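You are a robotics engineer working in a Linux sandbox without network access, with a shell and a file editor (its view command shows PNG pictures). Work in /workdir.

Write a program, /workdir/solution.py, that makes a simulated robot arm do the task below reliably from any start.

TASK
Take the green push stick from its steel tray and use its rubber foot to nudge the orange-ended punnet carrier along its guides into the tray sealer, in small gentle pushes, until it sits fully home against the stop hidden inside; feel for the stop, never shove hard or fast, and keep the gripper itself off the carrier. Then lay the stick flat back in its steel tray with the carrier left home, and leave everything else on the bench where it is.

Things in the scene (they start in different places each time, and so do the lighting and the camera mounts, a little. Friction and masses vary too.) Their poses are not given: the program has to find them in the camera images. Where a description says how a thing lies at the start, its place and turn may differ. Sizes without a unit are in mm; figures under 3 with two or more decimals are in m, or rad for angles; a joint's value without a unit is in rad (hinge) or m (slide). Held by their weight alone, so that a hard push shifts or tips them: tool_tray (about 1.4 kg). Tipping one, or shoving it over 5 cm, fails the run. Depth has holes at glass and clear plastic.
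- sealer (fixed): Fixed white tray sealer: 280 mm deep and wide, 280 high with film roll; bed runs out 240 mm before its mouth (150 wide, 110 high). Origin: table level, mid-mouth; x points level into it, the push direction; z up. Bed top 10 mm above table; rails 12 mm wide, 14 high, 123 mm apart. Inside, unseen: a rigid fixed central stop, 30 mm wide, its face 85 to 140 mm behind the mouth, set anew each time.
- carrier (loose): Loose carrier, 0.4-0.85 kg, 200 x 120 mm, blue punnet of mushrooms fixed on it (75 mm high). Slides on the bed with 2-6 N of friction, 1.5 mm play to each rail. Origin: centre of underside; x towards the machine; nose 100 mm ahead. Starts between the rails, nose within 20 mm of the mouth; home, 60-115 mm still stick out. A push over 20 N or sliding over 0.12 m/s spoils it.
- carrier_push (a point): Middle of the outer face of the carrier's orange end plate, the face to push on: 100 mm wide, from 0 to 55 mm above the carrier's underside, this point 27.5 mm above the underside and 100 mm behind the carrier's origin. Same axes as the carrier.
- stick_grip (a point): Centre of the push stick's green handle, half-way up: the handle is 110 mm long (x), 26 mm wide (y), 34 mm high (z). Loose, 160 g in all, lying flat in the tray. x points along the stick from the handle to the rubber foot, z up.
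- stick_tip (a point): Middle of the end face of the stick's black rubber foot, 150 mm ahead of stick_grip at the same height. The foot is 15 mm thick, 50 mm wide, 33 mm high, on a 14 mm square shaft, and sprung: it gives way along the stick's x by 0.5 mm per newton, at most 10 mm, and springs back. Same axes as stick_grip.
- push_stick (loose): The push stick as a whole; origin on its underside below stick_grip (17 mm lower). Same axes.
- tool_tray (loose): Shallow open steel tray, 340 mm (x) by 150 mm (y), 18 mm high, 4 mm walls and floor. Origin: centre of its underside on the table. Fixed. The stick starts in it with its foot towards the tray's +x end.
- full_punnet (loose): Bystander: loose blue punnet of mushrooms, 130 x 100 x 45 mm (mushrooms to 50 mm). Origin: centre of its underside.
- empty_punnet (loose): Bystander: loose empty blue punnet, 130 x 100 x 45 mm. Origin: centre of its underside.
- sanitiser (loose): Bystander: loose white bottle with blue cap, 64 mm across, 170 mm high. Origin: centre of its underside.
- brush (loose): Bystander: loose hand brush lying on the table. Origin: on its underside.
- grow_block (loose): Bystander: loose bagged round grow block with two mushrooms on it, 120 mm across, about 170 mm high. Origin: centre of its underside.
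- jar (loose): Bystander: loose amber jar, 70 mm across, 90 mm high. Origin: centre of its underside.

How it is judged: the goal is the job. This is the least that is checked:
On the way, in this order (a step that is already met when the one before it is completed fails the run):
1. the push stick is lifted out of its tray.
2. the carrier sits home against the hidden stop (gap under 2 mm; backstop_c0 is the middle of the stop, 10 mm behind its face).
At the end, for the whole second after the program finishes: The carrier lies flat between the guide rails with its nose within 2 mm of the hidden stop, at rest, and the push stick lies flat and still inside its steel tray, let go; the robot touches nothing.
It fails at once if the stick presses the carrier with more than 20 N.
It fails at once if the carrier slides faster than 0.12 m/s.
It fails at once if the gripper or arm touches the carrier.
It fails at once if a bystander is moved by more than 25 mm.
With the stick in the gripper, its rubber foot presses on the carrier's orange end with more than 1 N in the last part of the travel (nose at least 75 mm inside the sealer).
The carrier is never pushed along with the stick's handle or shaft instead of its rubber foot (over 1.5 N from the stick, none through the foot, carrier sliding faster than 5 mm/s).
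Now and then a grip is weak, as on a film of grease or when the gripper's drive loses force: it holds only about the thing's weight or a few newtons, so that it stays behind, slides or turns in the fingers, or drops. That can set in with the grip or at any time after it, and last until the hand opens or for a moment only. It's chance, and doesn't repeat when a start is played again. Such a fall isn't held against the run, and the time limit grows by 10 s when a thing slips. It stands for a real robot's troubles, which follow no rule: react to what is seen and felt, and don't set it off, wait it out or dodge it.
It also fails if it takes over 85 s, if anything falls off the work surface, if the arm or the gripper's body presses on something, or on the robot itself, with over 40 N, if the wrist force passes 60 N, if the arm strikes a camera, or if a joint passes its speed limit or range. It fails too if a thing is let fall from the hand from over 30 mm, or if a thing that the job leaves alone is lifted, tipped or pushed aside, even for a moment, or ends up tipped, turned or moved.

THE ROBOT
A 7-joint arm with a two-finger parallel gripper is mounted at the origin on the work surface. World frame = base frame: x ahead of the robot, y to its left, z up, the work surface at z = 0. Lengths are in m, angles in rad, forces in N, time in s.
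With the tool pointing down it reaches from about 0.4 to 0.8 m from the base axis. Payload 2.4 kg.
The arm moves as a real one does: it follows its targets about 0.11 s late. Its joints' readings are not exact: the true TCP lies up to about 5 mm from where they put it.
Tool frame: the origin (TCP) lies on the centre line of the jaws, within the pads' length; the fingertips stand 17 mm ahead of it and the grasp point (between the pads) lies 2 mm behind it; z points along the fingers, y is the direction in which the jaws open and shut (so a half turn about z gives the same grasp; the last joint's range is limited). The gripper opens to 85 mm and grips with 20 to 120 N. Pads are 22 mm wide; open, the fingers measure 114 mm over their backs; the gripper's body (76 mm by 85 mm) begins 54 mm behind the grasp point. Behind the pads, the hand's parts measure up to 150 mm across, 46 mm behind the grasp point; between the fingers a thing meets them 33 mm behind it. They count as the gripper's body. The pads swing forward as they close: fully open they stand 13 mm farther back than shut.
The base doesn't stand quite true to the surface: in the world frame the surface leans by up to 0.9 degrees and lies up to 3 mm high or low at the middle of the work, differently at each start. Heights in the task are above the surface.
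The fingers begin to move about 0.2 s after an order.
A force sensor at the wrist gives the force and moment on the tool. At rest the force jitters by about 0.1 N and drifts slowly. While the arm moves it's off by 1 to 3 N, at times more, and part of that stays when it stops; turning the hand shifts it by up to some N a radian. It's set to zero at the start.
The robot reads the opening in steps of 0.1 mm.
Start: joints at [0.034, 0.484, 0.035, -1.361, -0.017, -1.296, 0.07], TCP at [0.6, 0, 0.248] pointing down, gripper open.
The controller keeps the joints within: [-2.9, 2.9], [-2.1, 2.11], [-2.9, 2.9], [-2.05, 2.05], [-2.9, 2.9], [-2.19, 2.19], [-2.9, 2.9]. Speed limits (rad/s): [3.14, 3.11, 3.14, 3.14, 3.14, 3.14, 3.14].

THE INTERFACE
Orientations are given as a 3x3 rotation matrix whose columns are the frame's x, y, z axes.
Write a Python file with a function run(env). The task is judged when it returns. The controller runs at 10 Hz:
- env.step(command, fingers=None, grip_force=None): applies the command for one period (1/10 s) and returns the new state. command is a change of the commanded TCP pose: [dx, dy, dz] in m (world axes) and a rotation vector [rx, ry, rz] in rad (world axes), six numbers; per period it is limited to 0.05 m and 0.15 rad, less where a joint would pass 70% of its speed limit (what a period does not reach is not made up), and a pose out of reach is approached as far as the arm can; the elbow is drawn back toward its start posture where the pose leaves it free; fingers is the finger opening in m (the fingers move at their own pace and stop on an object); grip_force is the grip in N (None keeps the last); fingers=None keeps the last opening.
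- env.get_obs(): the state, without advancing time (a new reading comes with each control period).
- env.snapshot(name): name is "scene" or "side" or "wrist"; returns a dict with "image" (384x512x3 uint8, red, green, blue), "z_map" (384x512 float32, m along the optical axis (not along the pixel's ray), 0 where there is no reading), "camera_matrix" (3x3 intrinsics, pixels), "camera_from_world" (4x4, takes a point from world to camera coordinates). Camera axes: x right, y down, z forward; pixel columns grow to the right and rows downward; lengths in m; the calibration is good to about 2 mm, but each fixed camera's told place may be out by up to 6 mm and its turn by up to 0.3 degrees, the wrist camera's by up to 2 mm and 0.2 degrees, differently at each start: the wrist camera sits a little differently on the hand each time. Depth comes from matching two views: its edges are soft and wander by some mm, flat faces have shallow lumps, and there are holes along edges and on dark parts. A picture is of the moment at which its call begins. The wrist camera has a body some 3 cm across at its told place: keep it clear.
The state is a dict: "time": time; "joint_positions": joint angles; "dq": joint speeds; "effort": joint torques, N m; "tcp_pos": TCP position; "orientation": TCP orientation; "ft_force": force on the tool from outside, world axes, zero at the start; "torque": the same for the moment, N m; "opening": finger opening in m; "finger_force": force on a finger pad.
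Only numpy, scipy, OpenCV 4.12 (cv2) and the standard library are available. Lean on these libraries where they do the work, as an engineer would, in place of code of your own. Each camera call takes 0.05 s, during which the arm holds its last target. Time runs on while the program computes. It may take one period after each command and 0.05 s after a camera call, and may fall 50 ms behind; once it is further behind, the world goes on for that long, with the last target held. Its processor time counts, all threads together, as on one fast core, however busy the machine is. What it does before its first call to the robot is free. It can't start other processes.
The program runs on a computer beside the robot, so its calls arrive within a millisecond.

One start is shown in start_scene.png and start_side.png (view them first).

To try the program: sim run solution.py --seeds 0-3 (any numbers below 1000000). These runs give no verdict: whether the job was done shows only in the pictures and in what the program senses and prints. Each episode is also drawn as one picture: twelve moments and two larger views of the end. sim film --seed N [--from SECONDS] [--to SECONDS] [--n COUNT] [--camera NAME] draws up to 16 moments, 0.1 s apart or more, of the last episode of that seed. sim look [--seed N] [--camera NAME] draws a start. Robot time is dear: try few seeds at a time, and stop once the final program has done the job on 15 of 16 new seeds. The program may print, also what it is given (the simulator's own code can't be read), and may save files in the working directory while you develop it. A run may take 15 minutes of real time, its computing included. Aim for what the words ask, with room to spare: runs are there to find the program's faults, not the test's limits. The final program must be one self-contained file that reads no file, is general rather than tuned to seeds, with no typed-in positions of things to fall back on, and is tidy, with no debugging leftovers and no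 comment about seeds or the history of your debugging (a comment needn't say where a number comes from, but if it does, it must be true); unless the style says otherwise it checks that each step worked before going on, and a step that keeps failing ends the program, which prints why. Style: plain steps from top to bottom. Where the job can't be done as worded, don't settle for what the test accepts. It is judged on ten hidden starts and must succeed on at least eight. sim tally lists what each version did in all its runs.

View /workdir/start_scene.png

View /workdir/start_side.png

```bash
cd /workdir; ls -la; sim --help; sim run --help; sim look --help; sim film --help; nproc; python3 -c "import matplotlib; print(matplotlib.__version__)"
```

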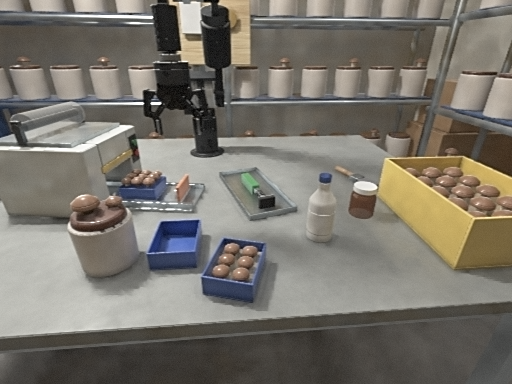

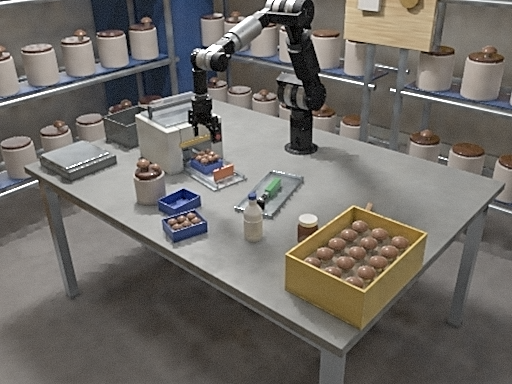

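```text
total 616
drwxr-xr-x  3 agent agent   4096 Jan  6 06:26 .
drwxr-xr-x 23 root  root    4096 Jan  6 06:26 ..
drwxr-xr-x  2 agent agent   4096 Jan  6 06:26 pics
-rw-r--r--  1 agent agent 281063 Jan  1  1970 start_scene.png
-rw-r--r--  1 agent agent 335706 Jan  1  1970 start_side.png
usage: sim [-h] {run,look,film,tally} ...

positional arguments:
  {run,look,film,tally}

options:
  -h, --help            show this help message and exit
usage: sim run [-h] [--seeds SEEDS] [--film] program

positional arguments:
  program

options:
  -h, --help     show this help message and exit
  --seeds SEEDS
  --film
usage: sim look [-h] [--seed SEED] [--camera CAMERA]

options:
  -h, --help       show this help message and exit
  --seed SEED
  --camera CAMERA
usage: sim film [-h] [--seed SEED] [--from START] [--to STOP] [--n N]
                [--camera CAMERA]

options:
  -h, --help       show this help message and exit
  --seed SEED
  --from START
  --to STOP
  --n N
  --camera CAMERA
4
Traceback (most recent call last):
  File "<string>", line 1, in <module>
    import matplotlib; print(matplotlib.__version__)
    ^^^^^^^^^^^^^^^^^
ModuleNotFoundError: No module named 'matplotlib'
```

```bash
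cd /workdir; for s in 0 1 2 3 4 5; do sim look --seed $s --camera scene; done; sim look --seed 0 --camera wrist; ls pics; python3 -c "import cv2,scipy,numpy;print(cv2.__version__,scipy.__version__,numpy.__version__)"
```

```text
picture: /workdir/pics/look_1.png
picture: /workdir/pics/look_2.png
picture: /workdir/pics/look_3.png
picture: /workdir/pics/look_4.png
picture: /workdir/pics/look_5.png
picture: /workdir/pics/look_6.png
picture: /workdir/pics/look_7.png
look_1.png
look_2.png
look_3.png
look_4.png
look_5.png
look_6.png
look_7.png
4.12.0 1.16.1 2.3.5
```

```bash
cd /workdir; python3 -c "
import cv2,numpy as np
im=[cv2.imread(f'pics/look_{i}.png') for i in range(1,7)]
print(im[0].shape)
cv2.imwrite('m.png',np.vstack([np.hstack(im[:3]),np.hstack(im[3:])]))"
```

View /workdir/m.png

View /workdir/pics/look_7.png

```text
(384, 512, 3)
```

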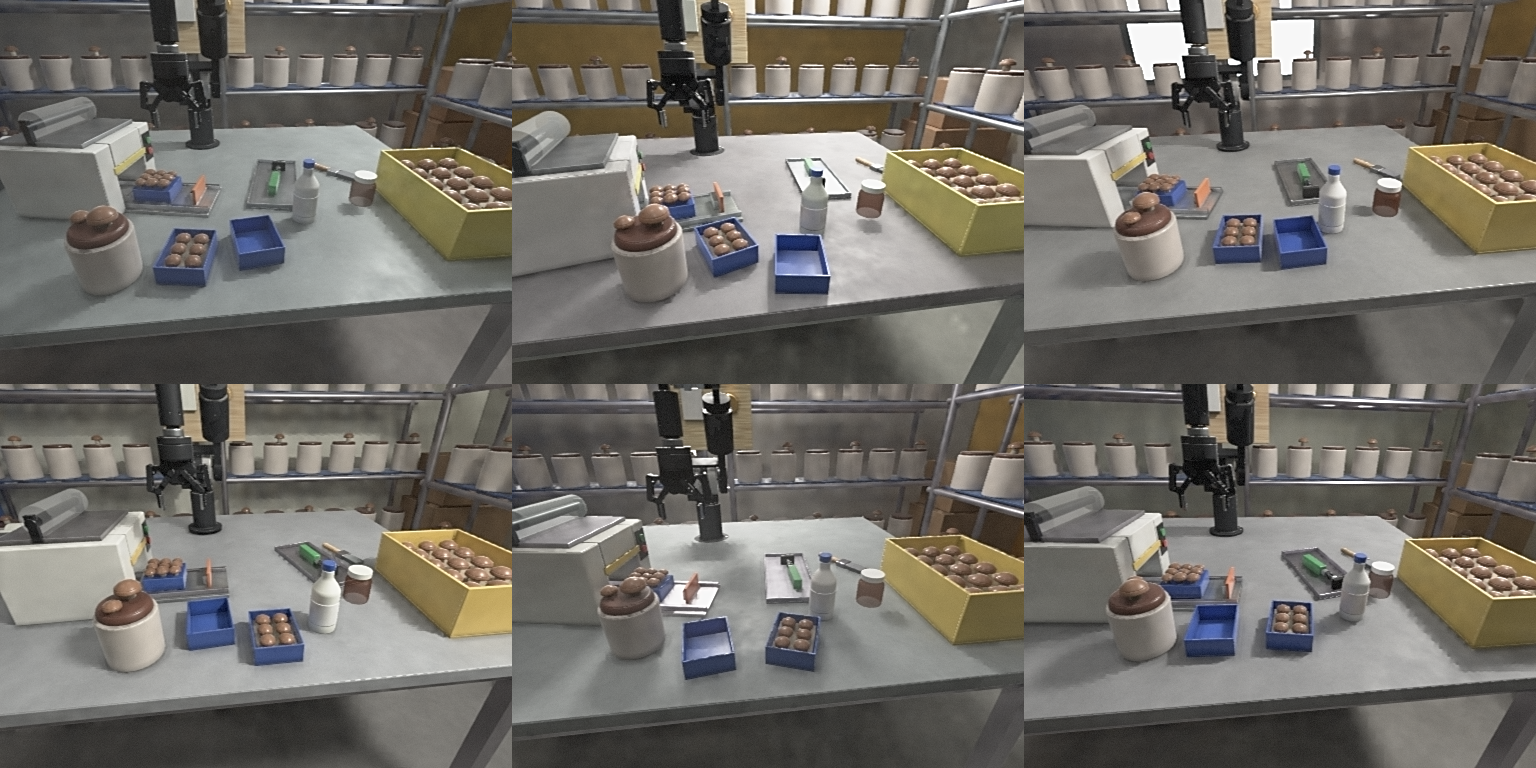

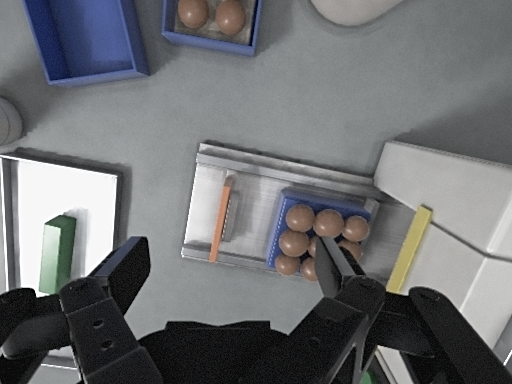

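```bash
cd /workdir; mkdir -p d; cat > probe.py <<'E'
import numpy as np, pickle, time
def run(env):
    out=[]
    o=env.get_obs(); print(o)
    for n in ('scene','side','wrist'): out.append((n,env.snapshot(n),env.get_obs()))
    for d in ([0,0,0.01],[-0.01,0.022,0]):
        for i in range(10): o=env.step(d+[0,0,0]); print(np.round(o['tcp_pos'],4),np.round(o['ft_force'],2))
        for i in range(5): o=env.step([0]*6); print(np.round(o['tcp_pos'],4),np.round(o['ft_force'],2))
        out.append(('wrist',env.snapshot('wrist'),o))
    for n in ('scene','side'): out.append((n,env.snapshot(n),env.get_obs()))
    pickle.dump(out,open('d/p%d.pkl'%int(time.time()*1000),'wb'))
E
sim run probe.py --seeds 0; sim run probe.py --seeds 3-4 | tail -3; ls d
```

```text
seed 0: ran (4.65 s)
  peaks (forces smoothed over 0.04 s; joint_speed as a share of its limit): {'wrist_N': 1.78, 'joint_speed': 0.14}
  printed:
    {'time': 0.0, 'joint_positions': array([ 0.03371531,  0.48451653,  0.03538345, -1.36186483, -0.01700753,
           -1.2965161 ,  0.07010916]), 'dq': array([-0.0022449 , -0.00093173, -0.0017001 , -0.00032555,  0.00124096,
            0.00352611,  0.00034615]), 'effort': array([-3.47647809e-01, -3.91082805e+01, -1.65235793e+00,  1.42772503e+01,
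           -6.43697720e-01,  1.59613854e-02,  4.57923787e-02]), 'tcp_pos': array([5.99622669e-01, 7.58950099e-05, 2.47904860e-01]), 'orientation': array([[ 9.99999475e-01,  1.52673675e-04, -1.01371312e-03],
           [ 1.52715006e-04, -9.99999988e-01,  4.06940812e-05],
           [-1.01370690e-03, -4.08488690e-05, -9.99999485e-01]]), 'ft_force': array([0., 0., 0.]), 'torque': array([-0.0034691 , -0.00224394, -0.00521807]), 'finger_force': 0.0, 'opening': 0.08538699999999999}
    [0.5992 0.     0.2485] [ 0.21  0.14 -1.13]
    [ 0.5989 -0.      0.2563] [-0.17  1.32  0.33]
    [5.999e-01 4.000e-04 2.677e-01] [0.21 0.19 0.55]
    [6.001e-01 3.000e-04 2.782e-01] [-0.2   0.4  -0.95]
    [6.00e-01 2.00e-04 2.88e-01] [-0.32  0.9   0.02]
    [6.000e-01 1.000e-04 2.978e-01] [-1.15 -0.49  0.3 ]
    [0.6    0.     0.3078] [ 0.17 -0.71  0.  ]
    [0.6    0.     0.3177] [-0.47 -0.55 -0.61]
    [0.6    0.     0.3277] [-0.11  0.21 -0.05]
    [0.6    0.     0.3377] [ 0.32  0.07 -0.23]
    [0.6004 0.     0.3468] [-0.28  0.    0.9 ]
    [0.6005 0.     0.3489] [-0.35  0.09 -0.38]
    [0.6003 0.     0.3489] [-0.18  0.1  -0.09]
    [6.002e-01 1.000e-04 3.489e-01] [-0.14  0.26 -0.19]
    [0.6003 0.     0.3489] [-0.03  0.33 -0.12]
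    [0.5989 0.0015 0.3481] [ 0.25 -1.98 -0.24]
    [0.5908 0.0175 0.3469] [ 0.63 -0.97 -0.31]
    [0.5804 0.0401 0.3476] [-0.06 -0.05  0.07]
    [0.5704 0.0627 0.3482] [-0.38  0.1   0.8 ]
    [0.5604 0.085  0.3483] [-1.34 -0.3   0.06]
    [0.5504 0.1072 0.3483] [-0.1   1.09  0.68]
    [0.5403 0.1295 0.3482] [-0.01 -0.17 -0.92]
    [0.5303 0.1515 0.3482] [-0.57 -0.06 -0.58]
    [0.5204 0.1735 0.3482] [-0.51 -0.95 -0.32]
    [0.5104 0.1955 0.3482] [-0.19  0.83 -1.07]
    [0.5013 0.2155 0.3482] [-0.25  1.84 -1.19]
    [0.4989 0.2212 0.3483] [-0.05  0.63 -0.08]
    [0.4992 0.22   0.3484] [-0.24 -0.45 -0.06]
    [0.4996 0.2186 0.3483] [ 0.34  0.3  -0.13]
    [0.5    0.2186 0.3483] [-0.07 -0.18 -0.19]
seed 0 drawn, picture: /workdir/pics/film_1_0.png
1 run
seed 3 drawn, picture: /workdir/pics/film_3_3.png
seed 4 drawn, picture: /workdir/pics/film_3_4.png
2 run
p1799216899053.pkl
p1799216911056.pkl
p1799216912077.pkl
```

```bash
cd /workdir; cat > v.py <<'E'
import pickle,glob,cv2,numpy as np
np.set_printoptions(precision=4,suppress=True)
rows=[]
for f in sorted(glob.glob('d/p*.pkl')):
    D=pickle.load(open(f,'rb'))
    ims=[];dp=[]
    for n,s,o in D[:5]:
        T=np.linalg.inv(s['camera_from_world'])
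        if len(rows)==0:
            print(n,s['camera_matrix'][0],s['camera_matrix'][1],T[:3,3])
            if n=='wrist': print(o['orientation'].T@(T[:3,3]-o['tcp_pos']),'\n',o['orientation'].T@T[:3,:3])
        v,u=np.mgrid[:384,:512];K=s['camera_matrix'];z=s['z_map']
        P=np.stack([(u-K[0,2])/K[0,0]*z,(v-K[1,2])/K[1,1]*z,z],-1)@T[:3,:3].T+T[:3,3]
        h=cv2.applyColorMap(np.clip((P[...,2]+.01)/.1*255,0,255).astype('u1'),cv2.COLORMAP_TURBO);h[z==0]=0
        ims.append(s['image'][...,::-1]);dp.append(h)
    rows+=[np.hstack([ims[0],ims[3],ims[4]]),np.hstack([dp[0],dp[3],dp[4]])]
cv2.imwrite('m.png',np.vstack(rows[:4]))
E
python3 v.py
```

View /workdir/m.png

```text
scene [283.0189   0.     257.9025] [  0.     283.0189 192.4924] [1.2914 0.1132 0.4385]
side [516.5701   0.     250.0277] [  0.     516.5701 191.1487] [1.7995 1.3144 0.9767]
wrist [277.7176   0.     251.8299] [  0.     277.7176 187.7856] [ 0.6717 -0.0103  0.3736]
[ 0.072   0.0104 -0.1258] 
 [[-0.0007 -0.9611 -0.2762]
 [ 1.     -0.0008  0.0002]
 [-0.0005 -0.2762  0.9611]]
wrist [277.7176   0.     251.8299] [  0.     277.7176 187.7856] [ 0.6721 -0.0104  0.4748]
[ 0.072   0.0104 -0.1258] 
 [[-0.0007 -0.9611 -0.2762]
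 [ 1.     -0.0008  0.0003]
 [-0.0005 -0.2762  0.9611]]
wrist [277.7176   0.     251.8299] [  0.     277.7176 187.7856] [0.5719 0.2083 0.4742]
[ 0.072   0.0104 -0.1258] 
 [[-0.0007 -0.9611 -0.2762]
 [ 1.     -0.0008  0.0002]
 [-0.0005 -0.2762  0.9611]]
```

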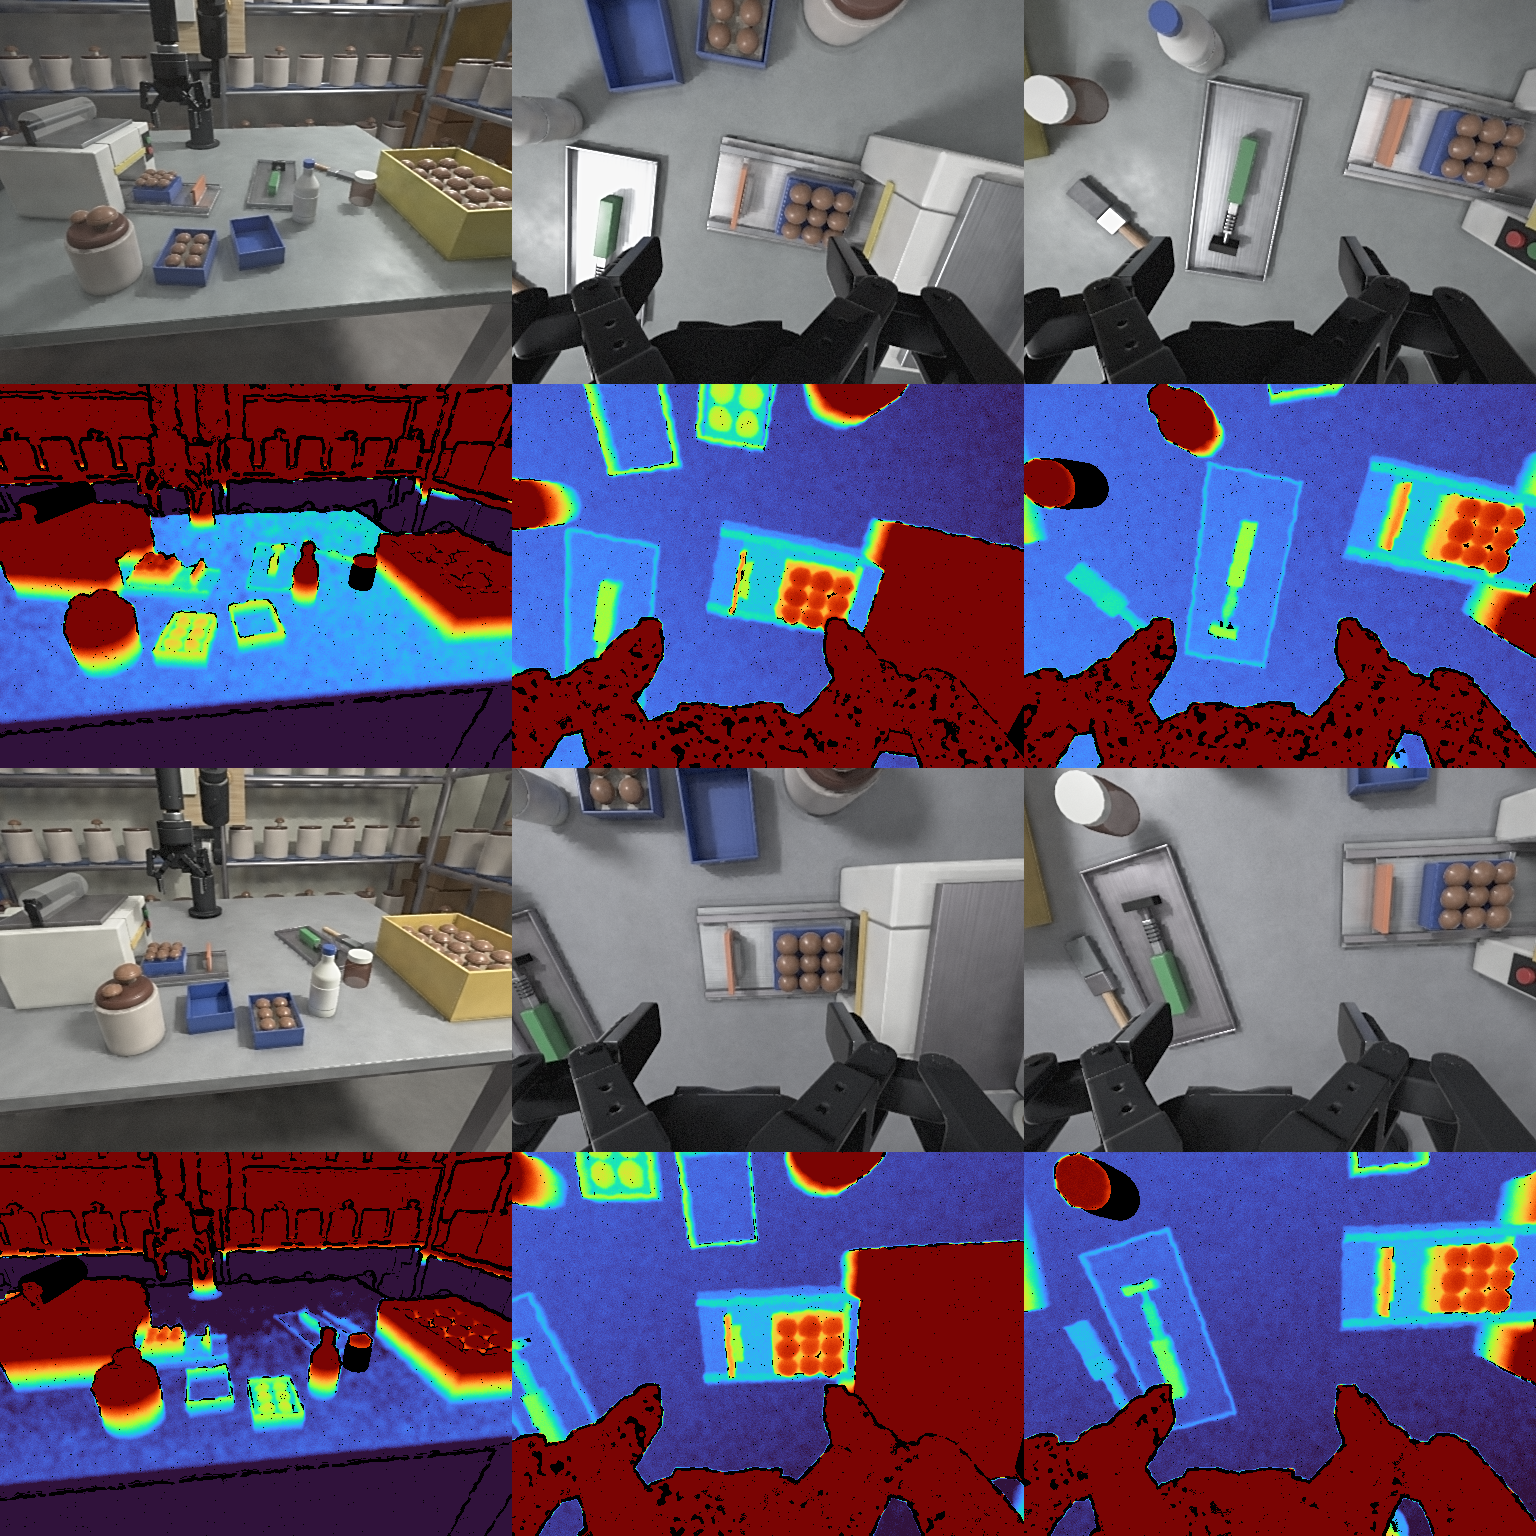

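```bash
cd /workdir; cat > v2.py <<'E'
import pickle,glob,cv2,numpy as np
np.set_printoptions(precision=4,suppress=True,linewidth=200)
rows=[]
for f in sorted(glob.glob('d/p*.pkl')):
    D=pickle.load(open(f,'rb'));ims=[]
    for n,s,o in [D[i] for i in (0,1,4)]:
        T=np.linalg.inv(s['camera_from_world'])
        v,u=np.mgrid[:384,:512];K=s['camera_matrix'];z=s['z_map']
        P=np.stack([(u-K[0,2])/K[0,0]*z,(v-K[1,2])/K[1,1]*z,z],-1)@T[:3,:3].T+T[:3,3]
        hsv=cv2.cvtColor(s['image'],cv2.COLOR_RGB2HSV)
        ok=(z>0)&(P[...,2]>-.02)&(P[...,2]<.1)
        for nm,m in (('g',cv2.inRange(hsv,(45,70,30),(85,255,255))),('o',cv2.inRange(hsv,(3,90,110),(18,255,255)))):
            k,l,st,_=cv2.connectedComponentsWithStats((m*ok).astype('u1'))
            for i in range(1,k):
                if st[i,4]>(150 if n=='wrist' else 40): 
                    q=P[l==i];print(n,nm,st[i,4],np.median(q,0),np.percentile(q[:,2],95).round(3),np.round(cv2.minAreaRect(q[:,:2].astype('f4'))[1],3),np.percentile(hsv[l==i],[10,50,90],axis=0).T.astype(int).tolist())
    print()
D=pickle.load(open(sorted(glob.glob('d/p*.pkl'))[1],'rb'))
s=D[4][1]
cv2.imwrite('m.png',cv2.resize(s['image'][20:240,40:512,::-1],None,fx=3,fy=3,interpolation=cv2.INTER_CUBIC))
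T=np.linalg.inv(s['camera_from_world']);K=s['camera_matrix'];z=s['z_map']
P=np.stack([(u-K[0,2])/K[0,0]*z,(v-K[1,2])/K[1,1]*z,z],-1)@T[:3,:3].T+T[:3,3]
print((P[60:190:2,335][:,[0,2]]*1000).round().T)
print((P[125,305:440:2][:,[1,2]]*1000).round().T)
E
python3 v2.py
```

View /workdir/m.png

```text
scene o 80 [0.5375 0.0287 0.0637] 0.071 [0.008 0.094] [[10, 10, 10], [91, 98, 105], [172, 190, 199]]
side g 221 [0.4861 0.2661 0.0293] 0.04 [0.147 0.057] [[65, 65, 66], [72, 84, 93], [118, 149, 171]]
side o 184 [0.5374 0.0297 0.043 ] 0.057 [0.033 0.115] [[9, 10, 11], [103, 129, 138], [180, 206, 214]]
wrist g 523 [0.4833 0.2598 0.0391] 0.04 [0.017 0.102] [[65, 65, 66], [70, 73, 77], [141, 144, 148]]
wrist o 884 [0.5393 0.0313 0.0557] 0.065 [0.016 0.094] [[9, 9, 10], [92, 97, 105], [172, 177, 190]]

scene g 113 [0.4095 0.3883 0.0263] 0.029 [0.05  0.157] [[62, 63, 63], [71, 80, 93], [100, 133, 180]]
scene o 99 [0.5636 0.7078 0.0941] 0.099 [0.059 0.142] [[12, 13, 18], [91, 100, 118], [118, 143, 187]]
scene o 333 [0.6305 0.8286 0.0921] 0.099 [0.083 0.224] [[12, 16, 18], [93, 110, 137], [123, 138, 167]]
scene o 58 [0.6882 0.7085 0.0932] 0.099 [0.075 0.067] [[12, 13, 14], [90, 95, 104], [116, 133, 148]]
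scene o 43 [0.7555 0.7046 0.0956] 0.1 [0.045 0.019] [[12, 13, 13], [92, 99, 104], [115, 130, 145]]
scene o 52 [0.8265 0.2087 0.0412] 0.045 [0.048 0.025] [[12, 12, 12], [90, 93, 105], [113, 127, 150]]
side g 134 [0.3978 0.3968 0.0274] 0.033 [0.146 0.045] [[65, 66, 66], [72, 88, 101], [140, 165, 172]]
side o 43 [ 0.5387 -0.0812  0.0751] 0.081 [0.122 0.036] [[11, 11, 12], [90, 96, 105], [117, 127, 141]]
side o 178 [0.5372 0.0432 0.04  ] 0.058 [0.124 0.034] [[9, 10, 10], [97, 125, 138], [177, 194, 202]]
side o 48 [0.6246 0.6593 0.0946] 0.099 [0.041 0.047] [[12, 13, 15], [91, 97, 110], [111, 141, 157]]
side o 42 [0.5397 0.7697 0.0898] 0.098 [0.075 0.02 ] [[12, 13, 17], [97, 106, 119], [136, 153, 178]]
side o 57 [0.6929 0.8037 0.0964] 0.1 [0.044 0.044] [[12, 13, 16], [93, 100, 114], [114, 133, 159]]
wrist g 875 [0.398  0.3884 0.0334] 0.035 [0.106 0.028] [[65, 66, 66], [74, 84, 89], [94, 159, 163]]
wrist o 833 [0.5406 0.0473 0.0547] 0.062 [0.096 0.016] [[8, 9, 9], [92, 100, 114], [177, 184, 195]]

side o 142 [ 0.5872 -0.0177  0.0364] 0.049 [0.088 0.04 ] [[6, 7, 7], [95, 109, 128], [129, 144, 155]]
side o 42 [0.5661 0.5957 0.0762] 0.081 [0.101 0.02 ] [[17, 18, 18], [93, 101, 105], [111, 117, 132]]
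side o 49 [0.5047 0.717  0.0868] 0.095 [0.083 0.035] [[13, 17, 18], [91, 107, 116], [113, 123, 136]]
side o 45 [0.53   0.7981 0.0927] 0.099 [0.061 0.023] [[12, 15, 18], [93, 103, 115], [112, 120, 135]]
wrist g 662 [0.5166 0.2996 0.0379] 0.039 [0.099 0.019] [[66, 66, 67], [71, 74, 77], [140, 143, 146]]
wrist o 420 [ 0.5869 -0.0073  0.0641] 0.066 [0.015 0.094] [[7, 7, 8], [93, 99, 104], [146, 194, 204]]

[[644. 642. 638. 635. 633. 630. 627. 624. 620. 617. 614. 610. 607. 604. 601. 599. 596. 593. 590. 587. 584. 581. 578. 575. 572. 568. 565. 562. 559. 556. 553. 549. 546. 543. 540. 537. 533. 530. 527.
  523. 520. 517. 514. 510. 507. 503. 500. 497. 493. 490. 486. 483. 479. 477. 475. 472. 468. 464. 458. 454. 449. 572. 441. 437. 434.]
 [ -1.  -3.  -2.  -1.  -2.  -3.  -3.   1.   7.   6.   9.  17.  21.  20.  18.  13.   7.   6.   6.   6.   7.   7.   6.   7.   6.   6.   7.   5.   7.   5.   8.   6.   8.   8.   7.   6.   8.   7.   6.
    5.   6.   6.   6.   7.   4.   5.   6.   6.   7.   5.   6.   8.   6.  13.  19.  21.  17.  14.   5.   1.  -3. 474.  -5.  -7.  -5.]]
[[118. 114. 111. 108. 105. 101.  98.  97.  94.  90.  87.  84.  80.  77.  73.  70.  67.  64.  61.  57.  54.  52.  50.  49.  49.  48.  48.  49.  48.  46.  42.  35.  29.  19.  12.   8.   5.   1.  -2.
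   -5.  -8. -13. -16. -18. -21. -25. -24. -24. -24. -25. -24. -26. -25. -28. -31. -33. -33. -31. -32. -34. -35. -38. -40. -42. -44. -47. -51. -54.]
 [ -5.  -6.  -6.  -4.  -3.  -3.  -2.   7.   7.   5.   8.   7.   7.   8.   5.   6.   6.   6.   7.   5.   6.   9.  13.  19.  28.  36.  45.  53.  60.  62.  59.  49.  40.  25.  15.  13.  15.  13.  14.
   14.  16.  12.  13.  14.  14.  14.  22.  28.  34.  38.  45.  48.  54.  54.  54.  55.  60.  68.  72.  74.  76.  76.  78.  78.  80.  79.  78.  78.]]
```

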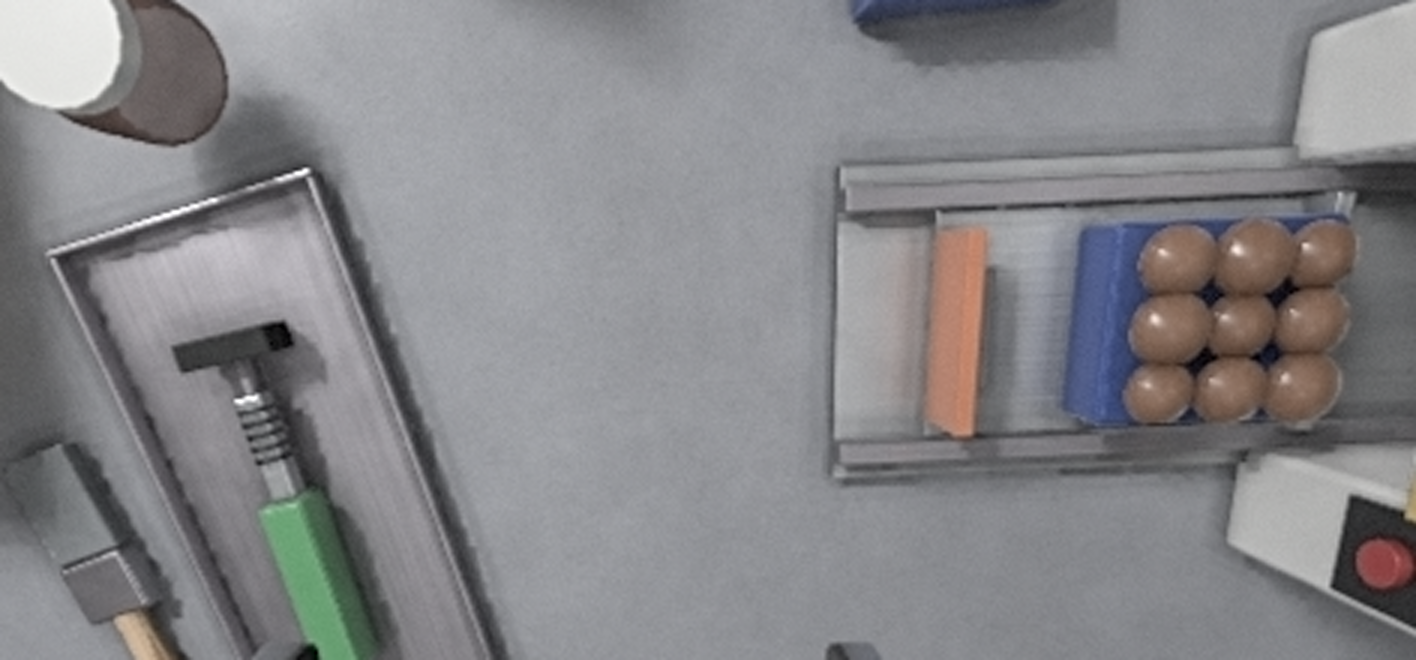

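```bash
cd /workdir; cat > solution.py <<'E'
"""Nudge the punnet carrier home with the push stick, then lay the stick back in its tray.

Poses are 4x4 matrices. The stick's pose is that of the centre of its handle, x towards
the foot. Lengths are in m, forces in N, speeds per control period (0.1 s).
"""
import cv2
import numpy as np
from scipy.optimize import least_squares
from scipy.spatial import cKDTree
from scipy.spatial.transform import Rotation

# Sizes of things
HANDLE_LENGTH, HANDLE_WIDTH, HANDLE_HEIGHT = 0.110, 0.026, 0.034
TIP = 0.150                       # handle centre to the face of the foot
FOOT_GIVE = 0.0005                # m per N
TRAY_HALF = np.array([0.168, 0.073])   # to the middle of the walls
TRAY_FLOOR = 0.004
RAIL_OFFSET = 0.0675              # lane centre to the middle of a rail
HOME_RANGE = (0.125, 0.180)       # the orange plate at home, from the outer end of the bed

# How the job is done
GRIP_AHEAD, GRIP_ABOVE = 0.020, 0.006  # TCP from the handle centre, towards the balance point
GRIP_FORCE, GRIP_OPENING = 80.0, 0.055
LOOK_HEIGHT = 0.26                # TCP above the bench for a look with the wrist camera
CARRY_HEIGHT = 0.11               # stick above the bench while it is carried, at least
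PUSH_HEIGHT = 0.046               # foot on the plate, handle clear of the tray's rim
STANDOFF = 0.014                  # foot from the plate when coming and going
NUDGE, NUDGE_SPEED = 0.015, 0.0012
STOP_FORCE = 9.5                  # more than sliding takes, half of what spoils the carrier
BUMP_FORCE = 12.0                 # ends any other move
MAX_GRASPS = 5

GREEN = (45, 40, 25), (85, 255, 255)   # HSV ranges
ORANGE = (3, 70, 90), (17, 255, 255)


class Failure(Exception):
    """A step that cannot be completed."""


# ---------------------------------------------------------------- geometry

def unit(v):
    return v / np.linalg.norm(v)


def frame(origin, x, z):
    """The pose with this origin and x axis whose z axis is as near to z as can be."""
    x = unit(np.asarray(x, float))
    y = unit(np.cross(z, x))
    pose = np.eye(4)
    pose[:3] = np.column_stack([x, y, np.cross(x, y), origin])
    return pose


def shifted(pose, x=0.0, y=0.0, z=0.0):
    """The pose moved along its own axes."""
    moved = pose.copy()
    moved[:3, 3] += pose[:3, :3] @ [x, y, z]
    return moved


def raised(pose, dz):
    moved = pose.copy()
    moved[2, 3] += dz
    return moved


def local(pose, points):
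    """World points in the pose's frame."""
    return (points - pose[:3, 3]) @ pose[:3, :3]


def heading(pose):
    return np.arctan2(pose[1, 0], pose[0, 0])


def turned(angle):
    return Rotation.from_rotvec([0, 0, angle])


def between(a, b, share):
    """A pose on the way from a to b. The heading never wraps, as the last joint cannot."""
    turn = heading(b) - heading(a)
    start = Rotation.from_matrix(a[:3, :3])
    tilt = start.inv() * turned(-turn) * Rotation.from_matrix(b[:3, :3])
    pose = np.eye(4)
    pose[:3, :3] = (turned(share * turn) * start * tilt ** share).as_matrix()
    pose[:3, 3] = a[:3, 3] + share * (b[:3, 3] - a[:3, 3])
    return pose


def long_axis(points):
    """Middle, direction and the two extents of points as seen from above."""
    mean = points.mean(0)
    axes = np.linalg.eigh(np.cov(points[:, :2].T))[1][:, ::-1]
    low, high = np.percentile((points - mean)[:, :2] @ axes, [1, 99], axis=0)
    return mean + [*axes @ (low + high) / 2, 0], np.array([*axes[:, 0], 0]), high - low


def fit_line(points):
    """A point on a robust line through 2D points, and its direction towards the first axis."""
    line = cv2.fitLine(points.astype(np.float32) * 1000, cv2.DIST_WELSCH, 0, 0.01, 0.001).ravel()
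    return line[2:] / 1000, line[:2] * np.sign(line[0])


# ---------------------------------------------------------------- seeing

class Picture:
    """A snapshot as coloured points in the world."""

    def __init__(self, env, camera):
        shot = env.snapshot(camera)
        self.matrix, self.from_world = shot["camera_matrix"], shot["camera_from_world"]
        self.depth = shot["z_map"]
        self.hsv = cv2.cvtColor(shot["image"], cv2.COLOR_RGB2HSV)

    def points(self, mask):
        rows, cols = np.nonzero(mask & (self.depth > 0))
        rays = np.column_stack([cols, rows, np.ones_like(cols)]) @ np.linalg.inv(self.matrix).T
        return local(self.from_world, np.zeros(3)) + (
            rays * self.depth[rows, cols, None]) @ self.from_world[:3, :3]

    def colour(self, limits):
        return cv2.inRange(self.hsv, *limits) > 0

    def brightness(self, points):
        """Median brightness where these world points appear."""
        pixels = (points @ self.from_world[:3, :3].T + self.from_world[:3, 3]) @ self.matrix.T
        cols, rows = np.round(pixels[:, :2] / pixels[:, 2:]).astype(int).T
        last_row, last_col = np.subtract(self.depth.shape, 1)
        return float(np.median(self.hsv[rows.clip(0, last_row), cols.clip(0, last_col), 2]))


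class BenchView(Picture):
    """A picture of the bench, with the plane of its surface fitted."""

    def __init__(self, env, camera):
        super().__init__(env, camera)
        self.past_hand = self.depth > 0.19
        self.cloud = self.points(self.past_hand)
        near = self.cloud[::11]
        near = near[(np.abs(near[:, 2]) < 0.03) & (np.hypot(near[:, 0], near[:, 1]) < 1.0)]
        if len(near) < 200:
            raise Failure(f"the {camera} camera does not see the bench")
        design = np.column_stack([near[:, :2], np.ones(len(near))])
        self.plane = np.array([0, 0, np.median(near[:, 2])])
        for band in (0.012, 0.007, 0.004, 0.003, 0.002, 0.002):
            on = np.abs(near[:, 2] - design @ self.plane) < band
            self.plane = np.linalg.lstsq(design[on], near[on, 2], rcond=None)[0]
        self.up = unit(np.array([*-self.plane[:2], 1]))
        self.heights = self.height(self.cloud)

    def height(self, points):
        return points[..., 2] - points[..., :2] @ self.plane[:2] - self.plane[2]

    def bench_frame(self, point, direction):
        """The frame on the bench's surface under the point, x along the direction."""
        origin = point - [0, 0, self.height(point)]
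        return frame(origin, direction - (direction @ self.up) * self.up, self.up)

    def blobs(self, limits):
        """Patches of a colour that are low on the bench and in reach: (mask, points) each."""
        low = np.zeros_like(self.past_hand)
        low[self.past_hand] = ((self.heights > -0.01) & (self.heights < 0.12)
                               & (np.hypot(self.cloud[:, 0], self.cloud[:, 1]) < 0.9))
        mask = self.colour(limits) & low
        joined = cv2.dilate(mask.astype(np.uint8), np.ones((2, 2), np.uint8))
        count, labels, stats, _ = cv2.connectedComponentsWithStats(joined)
        for i in range(1, count):
            blob = mask & (labels == i) if stats[i, cv2.CC_STAT_AREA] > 60 else None
            if blob is not None and blob.sum() > 30:
                yield blob, self.points(blob)


def find_handle(view):
    """Points of the green handle, or None."""
    found = [points for _, points in view.blobs(GREEN) if 0.04 < long_axis(points)[2][0] < 0.2]
    return max(found, key=len, default=None)


def find_plate(view):
    """Points of the orange plate, or None. Mushrooms share its hue but not its shape."""
    best, best_score = None, 0
    for mask, points in view.blobs(ORANGE):
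        length, thickness = long_axis(points)[2]
        top = np.percentile(view.height(points), 95)
        score = np.median(view.hsv[mask][:, 2])
        if 0.08 < length < 0.14 and thickness < 0.045 and 0.045 < top < 0.078 and score > best_score:
            best, best_score = points, score
    return best


def spot(env, find, what):
    """A bench frame under a thing and along its length, from any camera that shows it."""
    for camera in ("wrist", "side", "scene"):
        view = BenchView(env, camera)
        points = find(view)
        if points is not None:
            return view.bench_frame(*long_axis(points)[:2])
    raise Failure(f"no camera shows the {what}")


def measure_lane(view):
    """The frame on the bench at the outer end of the bed, x into the sealer, and the
    distance along it of the plate's outer face. None if they are not seen well."""
    plate = find_plate(view)
    if plate is None:
        return None
    top = plate[view.height(plate) > np.percentile(view.height(plate), 95) - 0.015]
    middle, across, _ = long_axis(top)

    def punnet_points(lane):
        x, y, z = local(lane, view.cloud[::4]).T
        return np.sum((x > 0.05) & (x < 0.19) & (np.abs(y) < 0.045) & (z > 0.045))

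    lane = max((view.bench_frame(middle, sign * np.cross(across, view.up)) for sign in (1, -1)),
               key=punnet_points)
    low = view.cloud[(view.heights > 0.016) & (view.heights < 0.030)]
    for band in (0.018, 0.010):
        x, y, _ = local(lane, low).T
        on = (x > -0.02) & (x < 0.15) & (np.abs(np.abs(y) - RAIL_OFFSET - 0.002) < band)
        x, y = x[on], y[on]
        if min(np.sum(y > 0), np.sum(y < 0)) < 100:
            return None
        rails = least_squares(lambda p: y - np.where(y > 0, p[0], p[1]) - p[2] * x,
                              [RAIL_OFFSET, -RAIL_OFFSET, 0], loss="soft_l1", f_scale=0.004).x
        lane = view.bench_frame(shifted(lane, y=rails[:2].mean())[:3, 3],
                                lane[:3, 0] + rails[2] * lane[:3, 1])
    x, y, z = local(lane, view.cloud).T
    bed = x[(x > -0.085) & (x < -0.01) & (np.abs(y) < 0.05) & (z > 0.006) & (z < 0.014)]
    if len(bed) < 50:
        return None
    lane = shifted(lane, x=np.percentile(bed, 2))
    return lane, np.percentile(local(lane, top)[:, 0], 5)


def measure_stick(view):
    """The pose of the stick where it lies, or None if its whole handle is not seen."""
    points = find_handle(view)
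    if points is None:
        return None
    middle, along, (length, _) = long_axis(points)
    if not 0.085 < length < 0.13:
        return None
    level = frame(middle, along, [0, 0, 1])
    x, y, z = local(level, points).T
    core = (np.abs(x) < 0.04) & (np.abs(y) < 0.008)
    point, (run, rise) = fit_line(np.column_stack([x, z])[core])
    top = frame(shifted(level, x=point[0], z=point[1])[:3, 3], [*along[:2] * run, rise], view.up)
    middle, along, _ = long_axis(points[local(top, points)[:, 2] > -0.006])
    middle[2] -= local(top, middle)[2]
    along *= np.sign(along @ top[:3, 0])
    ends = [shifted(frame(middle, sign * np.array([*along[:2] * run, rise]), view.up),
                    z=-HANDLE_HEIGHT / 2) for sign in (1, -1)]

    def foot_evidence(stick):
        x, y, z = local(stick, view.cloud).T
        ahead = (x > 0.065) & (x < 0.125) & (np.abs(y) < 0.005)
        shaft = np.mean(np.abs(z[ahead] - 0.006) < 0.007) if ahead.any() else 0
        foot = np.array([shifted(stick, TIP - 0.0075, side, 0.012)[:3, 3]
                         for side in np.linspace(-0.018, 0.018, 9)])
        return shaft - view.brightness(foot) / 128

    return max(ends, key=foot_evidence)


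def measure_tray(view, guess):
    """The frame on the bench under the tray's middle, fitted to its rim, or None."""
    tray = view.bench_frame(guess[:3, 3], guess[:3, 0])
    raised_points = view.cloud[(view.heights > 0.008) & (view.heights < 0.021)]

    def off_rim(p, xy):
        inside = (xy - p[:2]) @ turned(p[2]).as_matrix()[:2, :2]
        return (np.abs(inside) - TRAY_HALF).max(1)

    for band in (0.03, 0.015, 0.008):
        xy = local(tray, raised_points)[:, :2]
        xy = xy[np.abs(off_rim(np.zeros(3), xy)) < band]
        if len(xy) < 300:
            return None
        p = least_squares(off_rim, np.zeros(3), args=(xy,), loss="cauchy", f_scale=0.004).x
        tray = view.bench_frame(shifted(tray, p[0], p[1])[:3, 3], turned(p[2]).apply(tray[:3, 0]))
    return tray


def measure_hold(arm, side):
    """The stick's pose in the tool frame, or None. side is 1 with the foot towards the
    wrist camera and -1 with it away; the handle's end on the camera's side is in view."""
    picture = Picture(arm.env, "wrist")
    x, y, z = local(arm.pose(), picture.points(picture.colour(GREEN) & (picture.depth < 0.2))).T
    profile = np.column_stack([x, z])[np.abs(y) < 0.007]
    if len(profile) < 200:
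        return None
    point, along = fit_line(profile)
    down = np.array([-along[1], along[0]])
    end = np.percentile((profile - point) @ along, 99.5)
    centre = point + (end - HANDLE_LENGTH / 2) * along + HANDLE_HEIGHT / 2 * down
    return frame([centre[0], 0, centre[1]], side * np.array([along[0], 0, along[1]]), [0, 0, -1])


def has_slipped(hold, first_hold):
    return (hold is None or np.linalg.norm(hold[:3, 3] - first_hold[:3, 3]) > 0.003
            or hold[:3, 0] @ first_hold[:3, 0] < np.cos(0.05))


def lies_in_tray(stick, tray):
    corners = np.array([shifted(stick, x, y, -HANDLE_HEIGHT / 2)[:3, 3]
                        for x in (-HANDLE_LENGTH / 2, TIP) for y in (-0.025, 0.025)])
    return (np.all(np.abs(local(tray, corners)[:, :2]) < TRAY_HALF)
            and abs(local(tray, stick[:3, 3])[2] - TRAY_FLOOR - HANDLE_HEIGHT / 2) < 0.006
            and abs(stick[:3, 0] @ tray[:3, 2]) < 0.07)


# ---------------------------------------------------------------- moving

class Arm:
    """Moves to absolute tool poses through the controller's relative commands."""

    def __init__(self, env):
        self.env = env
        self.state = env.get_obs()
        self.target = self.pose()

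    def pose(self):
        pose = np.eye(4)
        pose[:3] = np.column_stack([self.state["orientation"], self.state["tcp_pos"]])
        return pose

    def force(self):
        return np.array(self.state["ft_force"])

    def holding(self):
        return self.state["opening"] > 0.008

    def step_to(self, pose, **gripper):
        turn = Rotation.from_matrix(pose[:3, :3] @ self.target[:3, :3].T).as_rotvec()
        self.state = self.env.step([*pose[:3, 3] - self.target[:3, 3], *turn], **gripper)
        self.target = pose

    def rest(self, periods):
        for _ in range(periods):
            self.step_to(self.target)

    def fingers(self, opening):
        """Open or close, and wait until the fingers stand still."""
        self.step_to(self.target, fingers=opening, grip_force=GRIP_FORCE)
        self.rest(3)
        for _ in range(20):
            before = self.state["opening"]
            self.rest(1)
            if abs(self.state["opening"] - before) < 0.0003:
                break

    def move(self, goal, speed=0.025, settle=2, limit=BUMP_FORCE):
        """Move in a straight line. On meeting more than the force limit, stop and say False."""
        start, zero = self.target, self.force()
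        angle = Rotation.from_matrix(goal[:3, :3] @ start[:3, :3].T).magnitude()
        angle = max(angle, abs(heading(goal) - heading(start)))
        count = 2 + int(np.ceil(max(np.linalg.norm(goal[:3, 3] - start[:3, 3]) / speed, angle / 0.12)))
        pace = np.minimum(3, np.minimum(np.arange(1, count + 1), np.arange(count, 0, -1)))
        for share in [*np.cumsum(pace) / pace.sum(), *[1.0] * settle]:
            before = self.pose()
            self.step_to(between(start, goal, share))
            if np.linalg.norm(self.force() - zero) > limit:
                self.step_to(before)
                self.rest(2)
                return False
        return True

    def travel(self, goal, speed=0.025, settle=2):
        """A move on which nothing should be met."""
        if not self.move(goal, speed, settle, limit=2 * BUMP_FORCE):
            raise Failure("the arm met something in its way")


# ---------------------------------------------------------------- the steps of the job

def look_down(arm, place, direction):
    """Rise, bring the hand over a bench frame with the camera towards the direction, look."""
    goal = frame(place[:3, 3] + [0, 0, LOOK_HEIGHT], [*direction[:2], 0], [0, 0, -1])
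    climb = goal[2, 3] - arm.target[2, 3]
    if climb > 0.07:
        arm.travel(raised(arm.target, climb - 0.05), settle=0)
    arm.travel(goal, settle=3)
    return BenchView(arm.env, "wrist")


def outwards(pose):
    """The pose's x axis or its opposite, whichever points away from the robot's base."""
    return pose[:3, 0] * (1 if pose[:2, 0] @ pose[:2, 3] > 0 else -1)


def survey_lane(arm):
    for _ in range(3):
        place = spot(arm.env, find_plate, "carrier's orange plate")
        view = look_down(arm, place, outwards(place))
        found = measure_lane(view)
        if found is not None:
            return *found, view
    raise Failure("the carrier and its rails could not be measured")


def survey_stick(arm, place=None):
    for _ in range(3):
        if place is None:
            place = spot(arm.env, find_handle, "stick's green handle")
        view = look_down(arm, place, outwards(place))
        stick = measure_stick(view)
        if stick is not None:
            return stick, view
        place = None
    raise Failure("the stick could not be measured")


def grip_pose(stick, side):
    return frame(shifted(stick, x=GRIP_AHEAD, z=GRIP_ABOVE)[:3, 3], side * stick[:3, 0], -stick[:3, 2])


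def choose_side(stick_poses):
    """Which way round to grip so that the last joint turns least far at any of the poses."""
    def twist(side):
        return max(-side * pose[:2, 0] @ unit(pose[:2, 3]) for pose in stick_poses)
    return min((1, -1), key=twist)


def grasp(arm, stick, side):
    """Close the fingers on the handle. Returns the hold, or None if they missed."""
    grip = grip_pose(stick, side)
    arm.step_to(arm.target, fingers=GRIP_OPENING)
    if abs(heading(grip) - heading(arm.target)) > 0.5:
        arm.travel(raised(grip, arm.target[2, 3] - grip[2, 3]), settle=0)
    arm.travel(shifted(grip, z=-0.05), settle=1)
    if not arm.move(grip, speed=0.005):
        arm.move(shifted(arm.target, z=-0.004))
    arm.fingers(0.0)
    if abs(arm.state["opening"] - HANDLE_WIDTH) > 0.011:
        return None
    return measure_hold(arm, side)


def carry_height(start, goal, bench, cloud):
    """The height above the bench at which stick and hand clear all between two stick poses."""
    goal = goal.copy()
    way = [between(start, goal, share) for share in np.linspace(0, 1, 12)]
    stick = [shifted(pose, x)[:2, 3] for pose in way for x in np.linspace(-0.055, TIP, 8)]
    hand = [shifted(pose, GRIP_AHEAD)[:2, 3] for pose in way]
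    heights = local(bench, cloud)[:, 2]
    tall = heights > CARRY_HEIGHT - 0.04
    xy, heights = cloud[tall, :2], heights[tall]
    near = (cKDTree(stick).query(xy)[0] < 0.04) | (cKDTree(hand).query(xy)[0] < 0.10)
    return np.percentile(heights[near], 98) + 0.04 if near.sum() > 20 else CARRY_HEIGHT


class HeldStick:
    """The stick in the gripper, watched by the wrist camera for slipping."""

    def __init__(self, arm, side, hold):
        self.arm, self.side = arm, side
        self.hold = self.first_hold = hold

    def firm(self):
        """Measure the hold again. True if it is still as it was gripped."""
        hold = measure_hold(self.arm, self.side) if self.arm.holding() else None
        slipped = has_slipped(hold, self.first_hold)
        if slipped and hold is not None:
            self.hold = hold
        return not slipped

    def pose(self):
        return self.arm.pose() @ self.hold

    def tool_for(self, stick):
        return stick @ np.linalg.inv(self.hold)

    def carry(self, goal, bench, cloud):
        """Lift the stick and bring it over the goal, unless it drops on the way."""
        height = carry_height(self.pose(), goal, bench, cloud)
        climb = height - local(bench, self.pose()[:3, 3])[2]
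        if climb > 0.01:
            self.arm.travel(raised(self.arm.target, climb), speed=0.015, settle=1)
        self.firm()
        if self.arm.holding():
            self.arm.travel(self.tool_for(raised(goal, height - local(bench, goal[:3, 3])[2])), speed=0.02)


def pushing_pose(lane, distance):
    """The stick's pose with the face of its foot at this distance along the lane."""
    return shifted(lane, x=distance - TIP, z=PUSH_HEIGHT)


def nudge(held, lane, face):
    """One small push from just behind the plate's face, ending with the foot drawn clear.
    Returns where the face is now and whether the push ended against something firm."""
    arm = held.arm
    zero = arm.force()
    distance = local(lane, (arm.target @ held.hold)[:3, 3])[0] + TIP
    push = 0.0
    while distance < face + NUDGE and push < STOP_FORCE and arm.holding():
        distance += NUDGE_SPEED
        arm.step_to(held.tool_for(pushing_pose(lane, distance)))
        push = (zero - arm.force()) @ lane[:3, 0]
    if push < STOP_FORCE:
        arm.rest(1)
        push = (zero - arm.force()) @ lane[:3, 0]
    face = local(lane, held.pose()[:3, 3])[0] + TIP - push * FOOT_GIVE
    arm.step_to(held.tool_for(pushing_pose(lane, (distance + face - 0.002) / 2)))
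    arm.step_to(held.tool_for(pushing_pose(lane, face - 0.002)))
    arm.rest(2)
    return face, push >= STOP_FORCE


def push_home(held, lane, face):
    """Nudge until the carrier is felt to stop twice in the same place, or the stick slips.
    Returns where the plate's face is known to have got to, and whether that is home."""
    was_blocked, jams = False, 0
    while face < HOME_RANGE[1] + 0.025:
        reached, blocked = nudge(held, lane, face)
        if not held.firm():
            return face, False
        if blocked and was_blocked and abs(reached - face) < 0.001:
            if reached > HOME_RANGE[0] - 0.010:
                return reached, True
            jams += 1
            if jams == 3:
                raise Failure("the carrier is stuck short of where the stop can be")
        face, was_blocked = reached, blocked
    raise Failure("no stop was felt over the whole of the carrier's travel")


def lay_down(held, place, bench, cloud):
    """Carry the stick to its place and lower it until it is felt to rest there."""
    arm = held.arm
    held.carry(place, bench, cloud)
    held.firm()
    if arm.holding() and arm.move(held.tool_for(raised(place, 0.025)), speed=0.015):
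        held.firm()
        if arm.holding() and arm.move(held.tool_for(raised(place, 0.006)), speed=0.006, settle=1):
            arm.move(held.tool_for(raised(place, -0.004)), speed=0.0012, limit=4.0)


def do_job(env):
    arm = Arm(env)

    # 1. Measure the sealer's lane, the carrier, the stick and its tray.
    lane, face, lane_view = survey_lane(arm)
    stick, view = survey_stick(arm)
    tray = measure_tray(view, shifted(stick, x=(TIP - HANDLE_LENGTH / 2) / 2))
    if tray is None:
        raise Failure("the tray's rim was not found round the stick")
    place = shifted(tray, x=-(TIP - HANDLE_LENGTH / 2) / 2, z=TRAY_FLOOR + HANDLE_HEIGHT / 2)
    cloud = np.vstack([lane_view.cloud[::5], view.cloud[::5]])

    home = False
    for _ in range(MAX_GRASPS):
        # 2. Grip the stick wherever it lies.
        start = pushing_pose(lane, face - STANDOFF)
        side = choose_side([stick, start, place])
        hold = grasp(arm, stick, side)
        if hold is None:
            print("The fingers missed the handle.")
        else:
            held = HeldStick(arm, side, hold)

            # 3. Bring the foot behind the plate, nudge the carrier home and draw back.
            if not home:
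                held.carry(start, tray, cloud)
                if held.firm() and arm.move(held.tool_for(start), speed=0.01) and held.firm():
                    face, home = push_home(held, lane, face)
                    arm.move(held.tool_for(pushing_pose(lane, face - STANDOFF)), speed=0.006, settle=0)
                print("The carrier is home." if home else "The stick slipped; gripping it afresh.")

            # 4. Lay the stick in its tray, which is also how a slipped grip is renewed.
            if arm.holding():
                lay_down(held, place, tray, cloud)
        in_hand = hold is not None and arm.holding()
        arm.fingers(GRIP_OPENING)
        arm.travel(shifted(arm.target, z=-0.04), speed=0.015, settle=0)
        arm.step_to(arm.target, fingers=0.085)

        # 5. See where the stick has come to lie.
        if not in_hand:
            arm.travel(raised(arm.target, LOOK_HEIGHT - local(tray, arm.target[:3, 3])[2]), settle=3)
        stick, view = survey_stick(arm, tray if in_hand else None)
        if home and lies_in_tray(stick, tray):
            print("The stick lies in its tray.")
            return
    raise Failure(f"the job was not finished after {MAX_GRASPS} grasps")


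def run(env):
    try:
        do_job(env)
    except Failure as failure:
        print(f"Stopped: {failure}.")
E
cat > harness.txt <<'E'

# ======== dev harness
import pickle, time as _t
np.set_printoptions(precision=4,suppress=True,linewidth=200)
class W:
    def __init__(s,env): s.e=env; s.log=[]; s.shots=[]; s.o=env.get_obs()
    def get_obs(s): return s.e.get_obs()
    def step(s,c,fingers=None,grip_force=None):
        fingers,grip_force=INJECT(s,fingers,grip_force)
        s.o=s.e.step(c,fingers=fingers,grip_force=grip_force); s.log.append((np.array(c),s.o)); return s.o
    def snapshot(s,n):
        r=s.e.snapshot(n); s.shots.append((n,r,s.o)); return r
def INJECT(s,f,g): return f,g
def _wrap(name,fmt):
    f=globals()[name]
    def g(*a,**k):
        r=f(*a,**k); print('%.1f'%_w.o['time'],name,fmt(r) if r is not None else None); return r
    globals()[name]=g
_p=lambda T:'%s yaw %.1f pitch %.1f'%(T[:3,3],np.degrees(heading(T)),np.degrees(np.arcsin(T[2,0])))
_wrap('measure_lane',lambda r:_p(r[0])+' face %.4f'%r[1])
for n in('measure_stick','measure_tray'):_wrap(n,_p)
_wrap('carry_height',str);_wrap('choose_side',str)
if VERB:
    _wrap('measure_hold',_p);_wrap('nudge',str)
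else:
    _wrap('push_home',str);_wrap('grasp',_p)
    _hs=has_slipped
    def has_slipped(h,f):
        r=_hs(h,f)
        if r: print('%.1f'%_w.o['time'],'SLIP',None if h is None else _p(h),'open',_w.o['opening'],'ff',_w.o['finger_force'])
        return r
_run=run
def run(env):
    global _w
    _w=W(env)
    try:_run(_w)
    finally: pickle.dump((_w.log,_w.shots),open('d/r%d.pkl'%int(_t.time()*1000),'wb'))
E
mk(){ (cat solution.py; echo "VERB=$1"; cat harness.txt) > dev.py; }; mk 1; sim run dev.py --seeds 0
```

```text
seed 0: ran (42.85 s, 0.15 s of it while the program computed)
  peaks (forces smoothed over 0.04 s; joint_speed as a share of its limit): {'wrist_N': 15.03, 'joint_speed': 0.46}
  printed:
    0.9 measure_lane [ 0.5466  0.0744 -0.0002] yaw -102.9 pitch -0.5 face 0.0428
    2.5 measure_stick [0.4747 0.2628 0.0222] yaw 164.9 pitch 0.2
    2.5 measure_tray [0.4356 0.2711 0.0017] yaw 169.0 pitch 0.4
    2.5 choose_side -1
    5.8 measure_hold [0.0184 0.     0.0062] yaw -180.0 pitch -0.3
    5.8 carry_height 0.20930362845704417
    7.4 measure_hold [0.0185 0.     0.0062] yaw -180.0 pitch -0.3
    9.3 measure_hold [0.0185 0.     0.0063] yaw -180.0 pitch -0.3
    11.4 measure_hold [0.0185 0.     0.0063] yaw -180.0 pitch -0.3
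    14.5 nudge (np.float64(0.05770252812990527), np.False_)
    14.5 measure_hold [0.0185 0.     0.0063] yaw -180.0 pitch -0.3
    16.5 nudge (np.float64(0.07284767278700617), np.False_)
    16.5 measure_hold [0.0186 0.     0.0063] yaw -180.0 pitch -0.3
    18.6 nudge (np.float64(0.08825420127965788), np.False_)
    18.6 measure_hold [0.0185 0.     0.0063] yaw -180.0 pitch -0.3
    20.6 nudge (np.float64(0.1034972632995556), np.False_)
    20.6 measure_hold [0.0186 0.     0.0062] yaw -180.0 pitch -0.3
    22.7 nudge (np.float64(0.11887225405172576), np.False_)
    22.7 measure_hold [0.019  0.     0.0062] yaw -180.0 pitch -0.3
    24.7 nudge (np.float64(0.13426841219569927), np.False_)
    24.7 measure_hold [0.0185 0.     0.0062] yaw -180.0 pitch -0.3
    26.8 nudge (np.float64(0.1497022430784591), np.False_)
    26.8 measure_hold [0.0189 0.     0.0063] yaw -180.0 pitch -0.3
    28.8 nudge (np.float64(0.1648384231891387), np.False_)
    28.8 measure_hold [0.0185 0.     0.0062] yaw -180.0 pitch -0.3
    30.7 nudge (np.float64(0.1704968872787691), np.True_)
    30.7 measure_hold [0.0188 0.     0.0062] yaw -180.0 pitch -0.3
    32.0 nudge (np.float64(0.1705494062661469), np.True_)
    32.0 measure_hold [0.0188 0.     0.0062] yaw -180.0 pitch -0.3
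    The carrier is home.
    32.5 carry_height 0.16766811849670782
    33.7 measure_hold [0.0185 0.     0.0062] yaw -180.0 pitch -0.3
    35.4 measure_hold [0.0186 0.     0.0062] yaw -180.0 pitch -0.3
    36.8 measure_hold [0.0184 0.     0.0062] yaw -180.0 pitch -0.3
    41.4 measure_stick [0.4841 0.2615 0.0221] yaw 168.1 pitch 0.4
    The stick lies in its tray.
seed 0 drawn, picture: /workdir/pics/film_4_0.png
1 run
```

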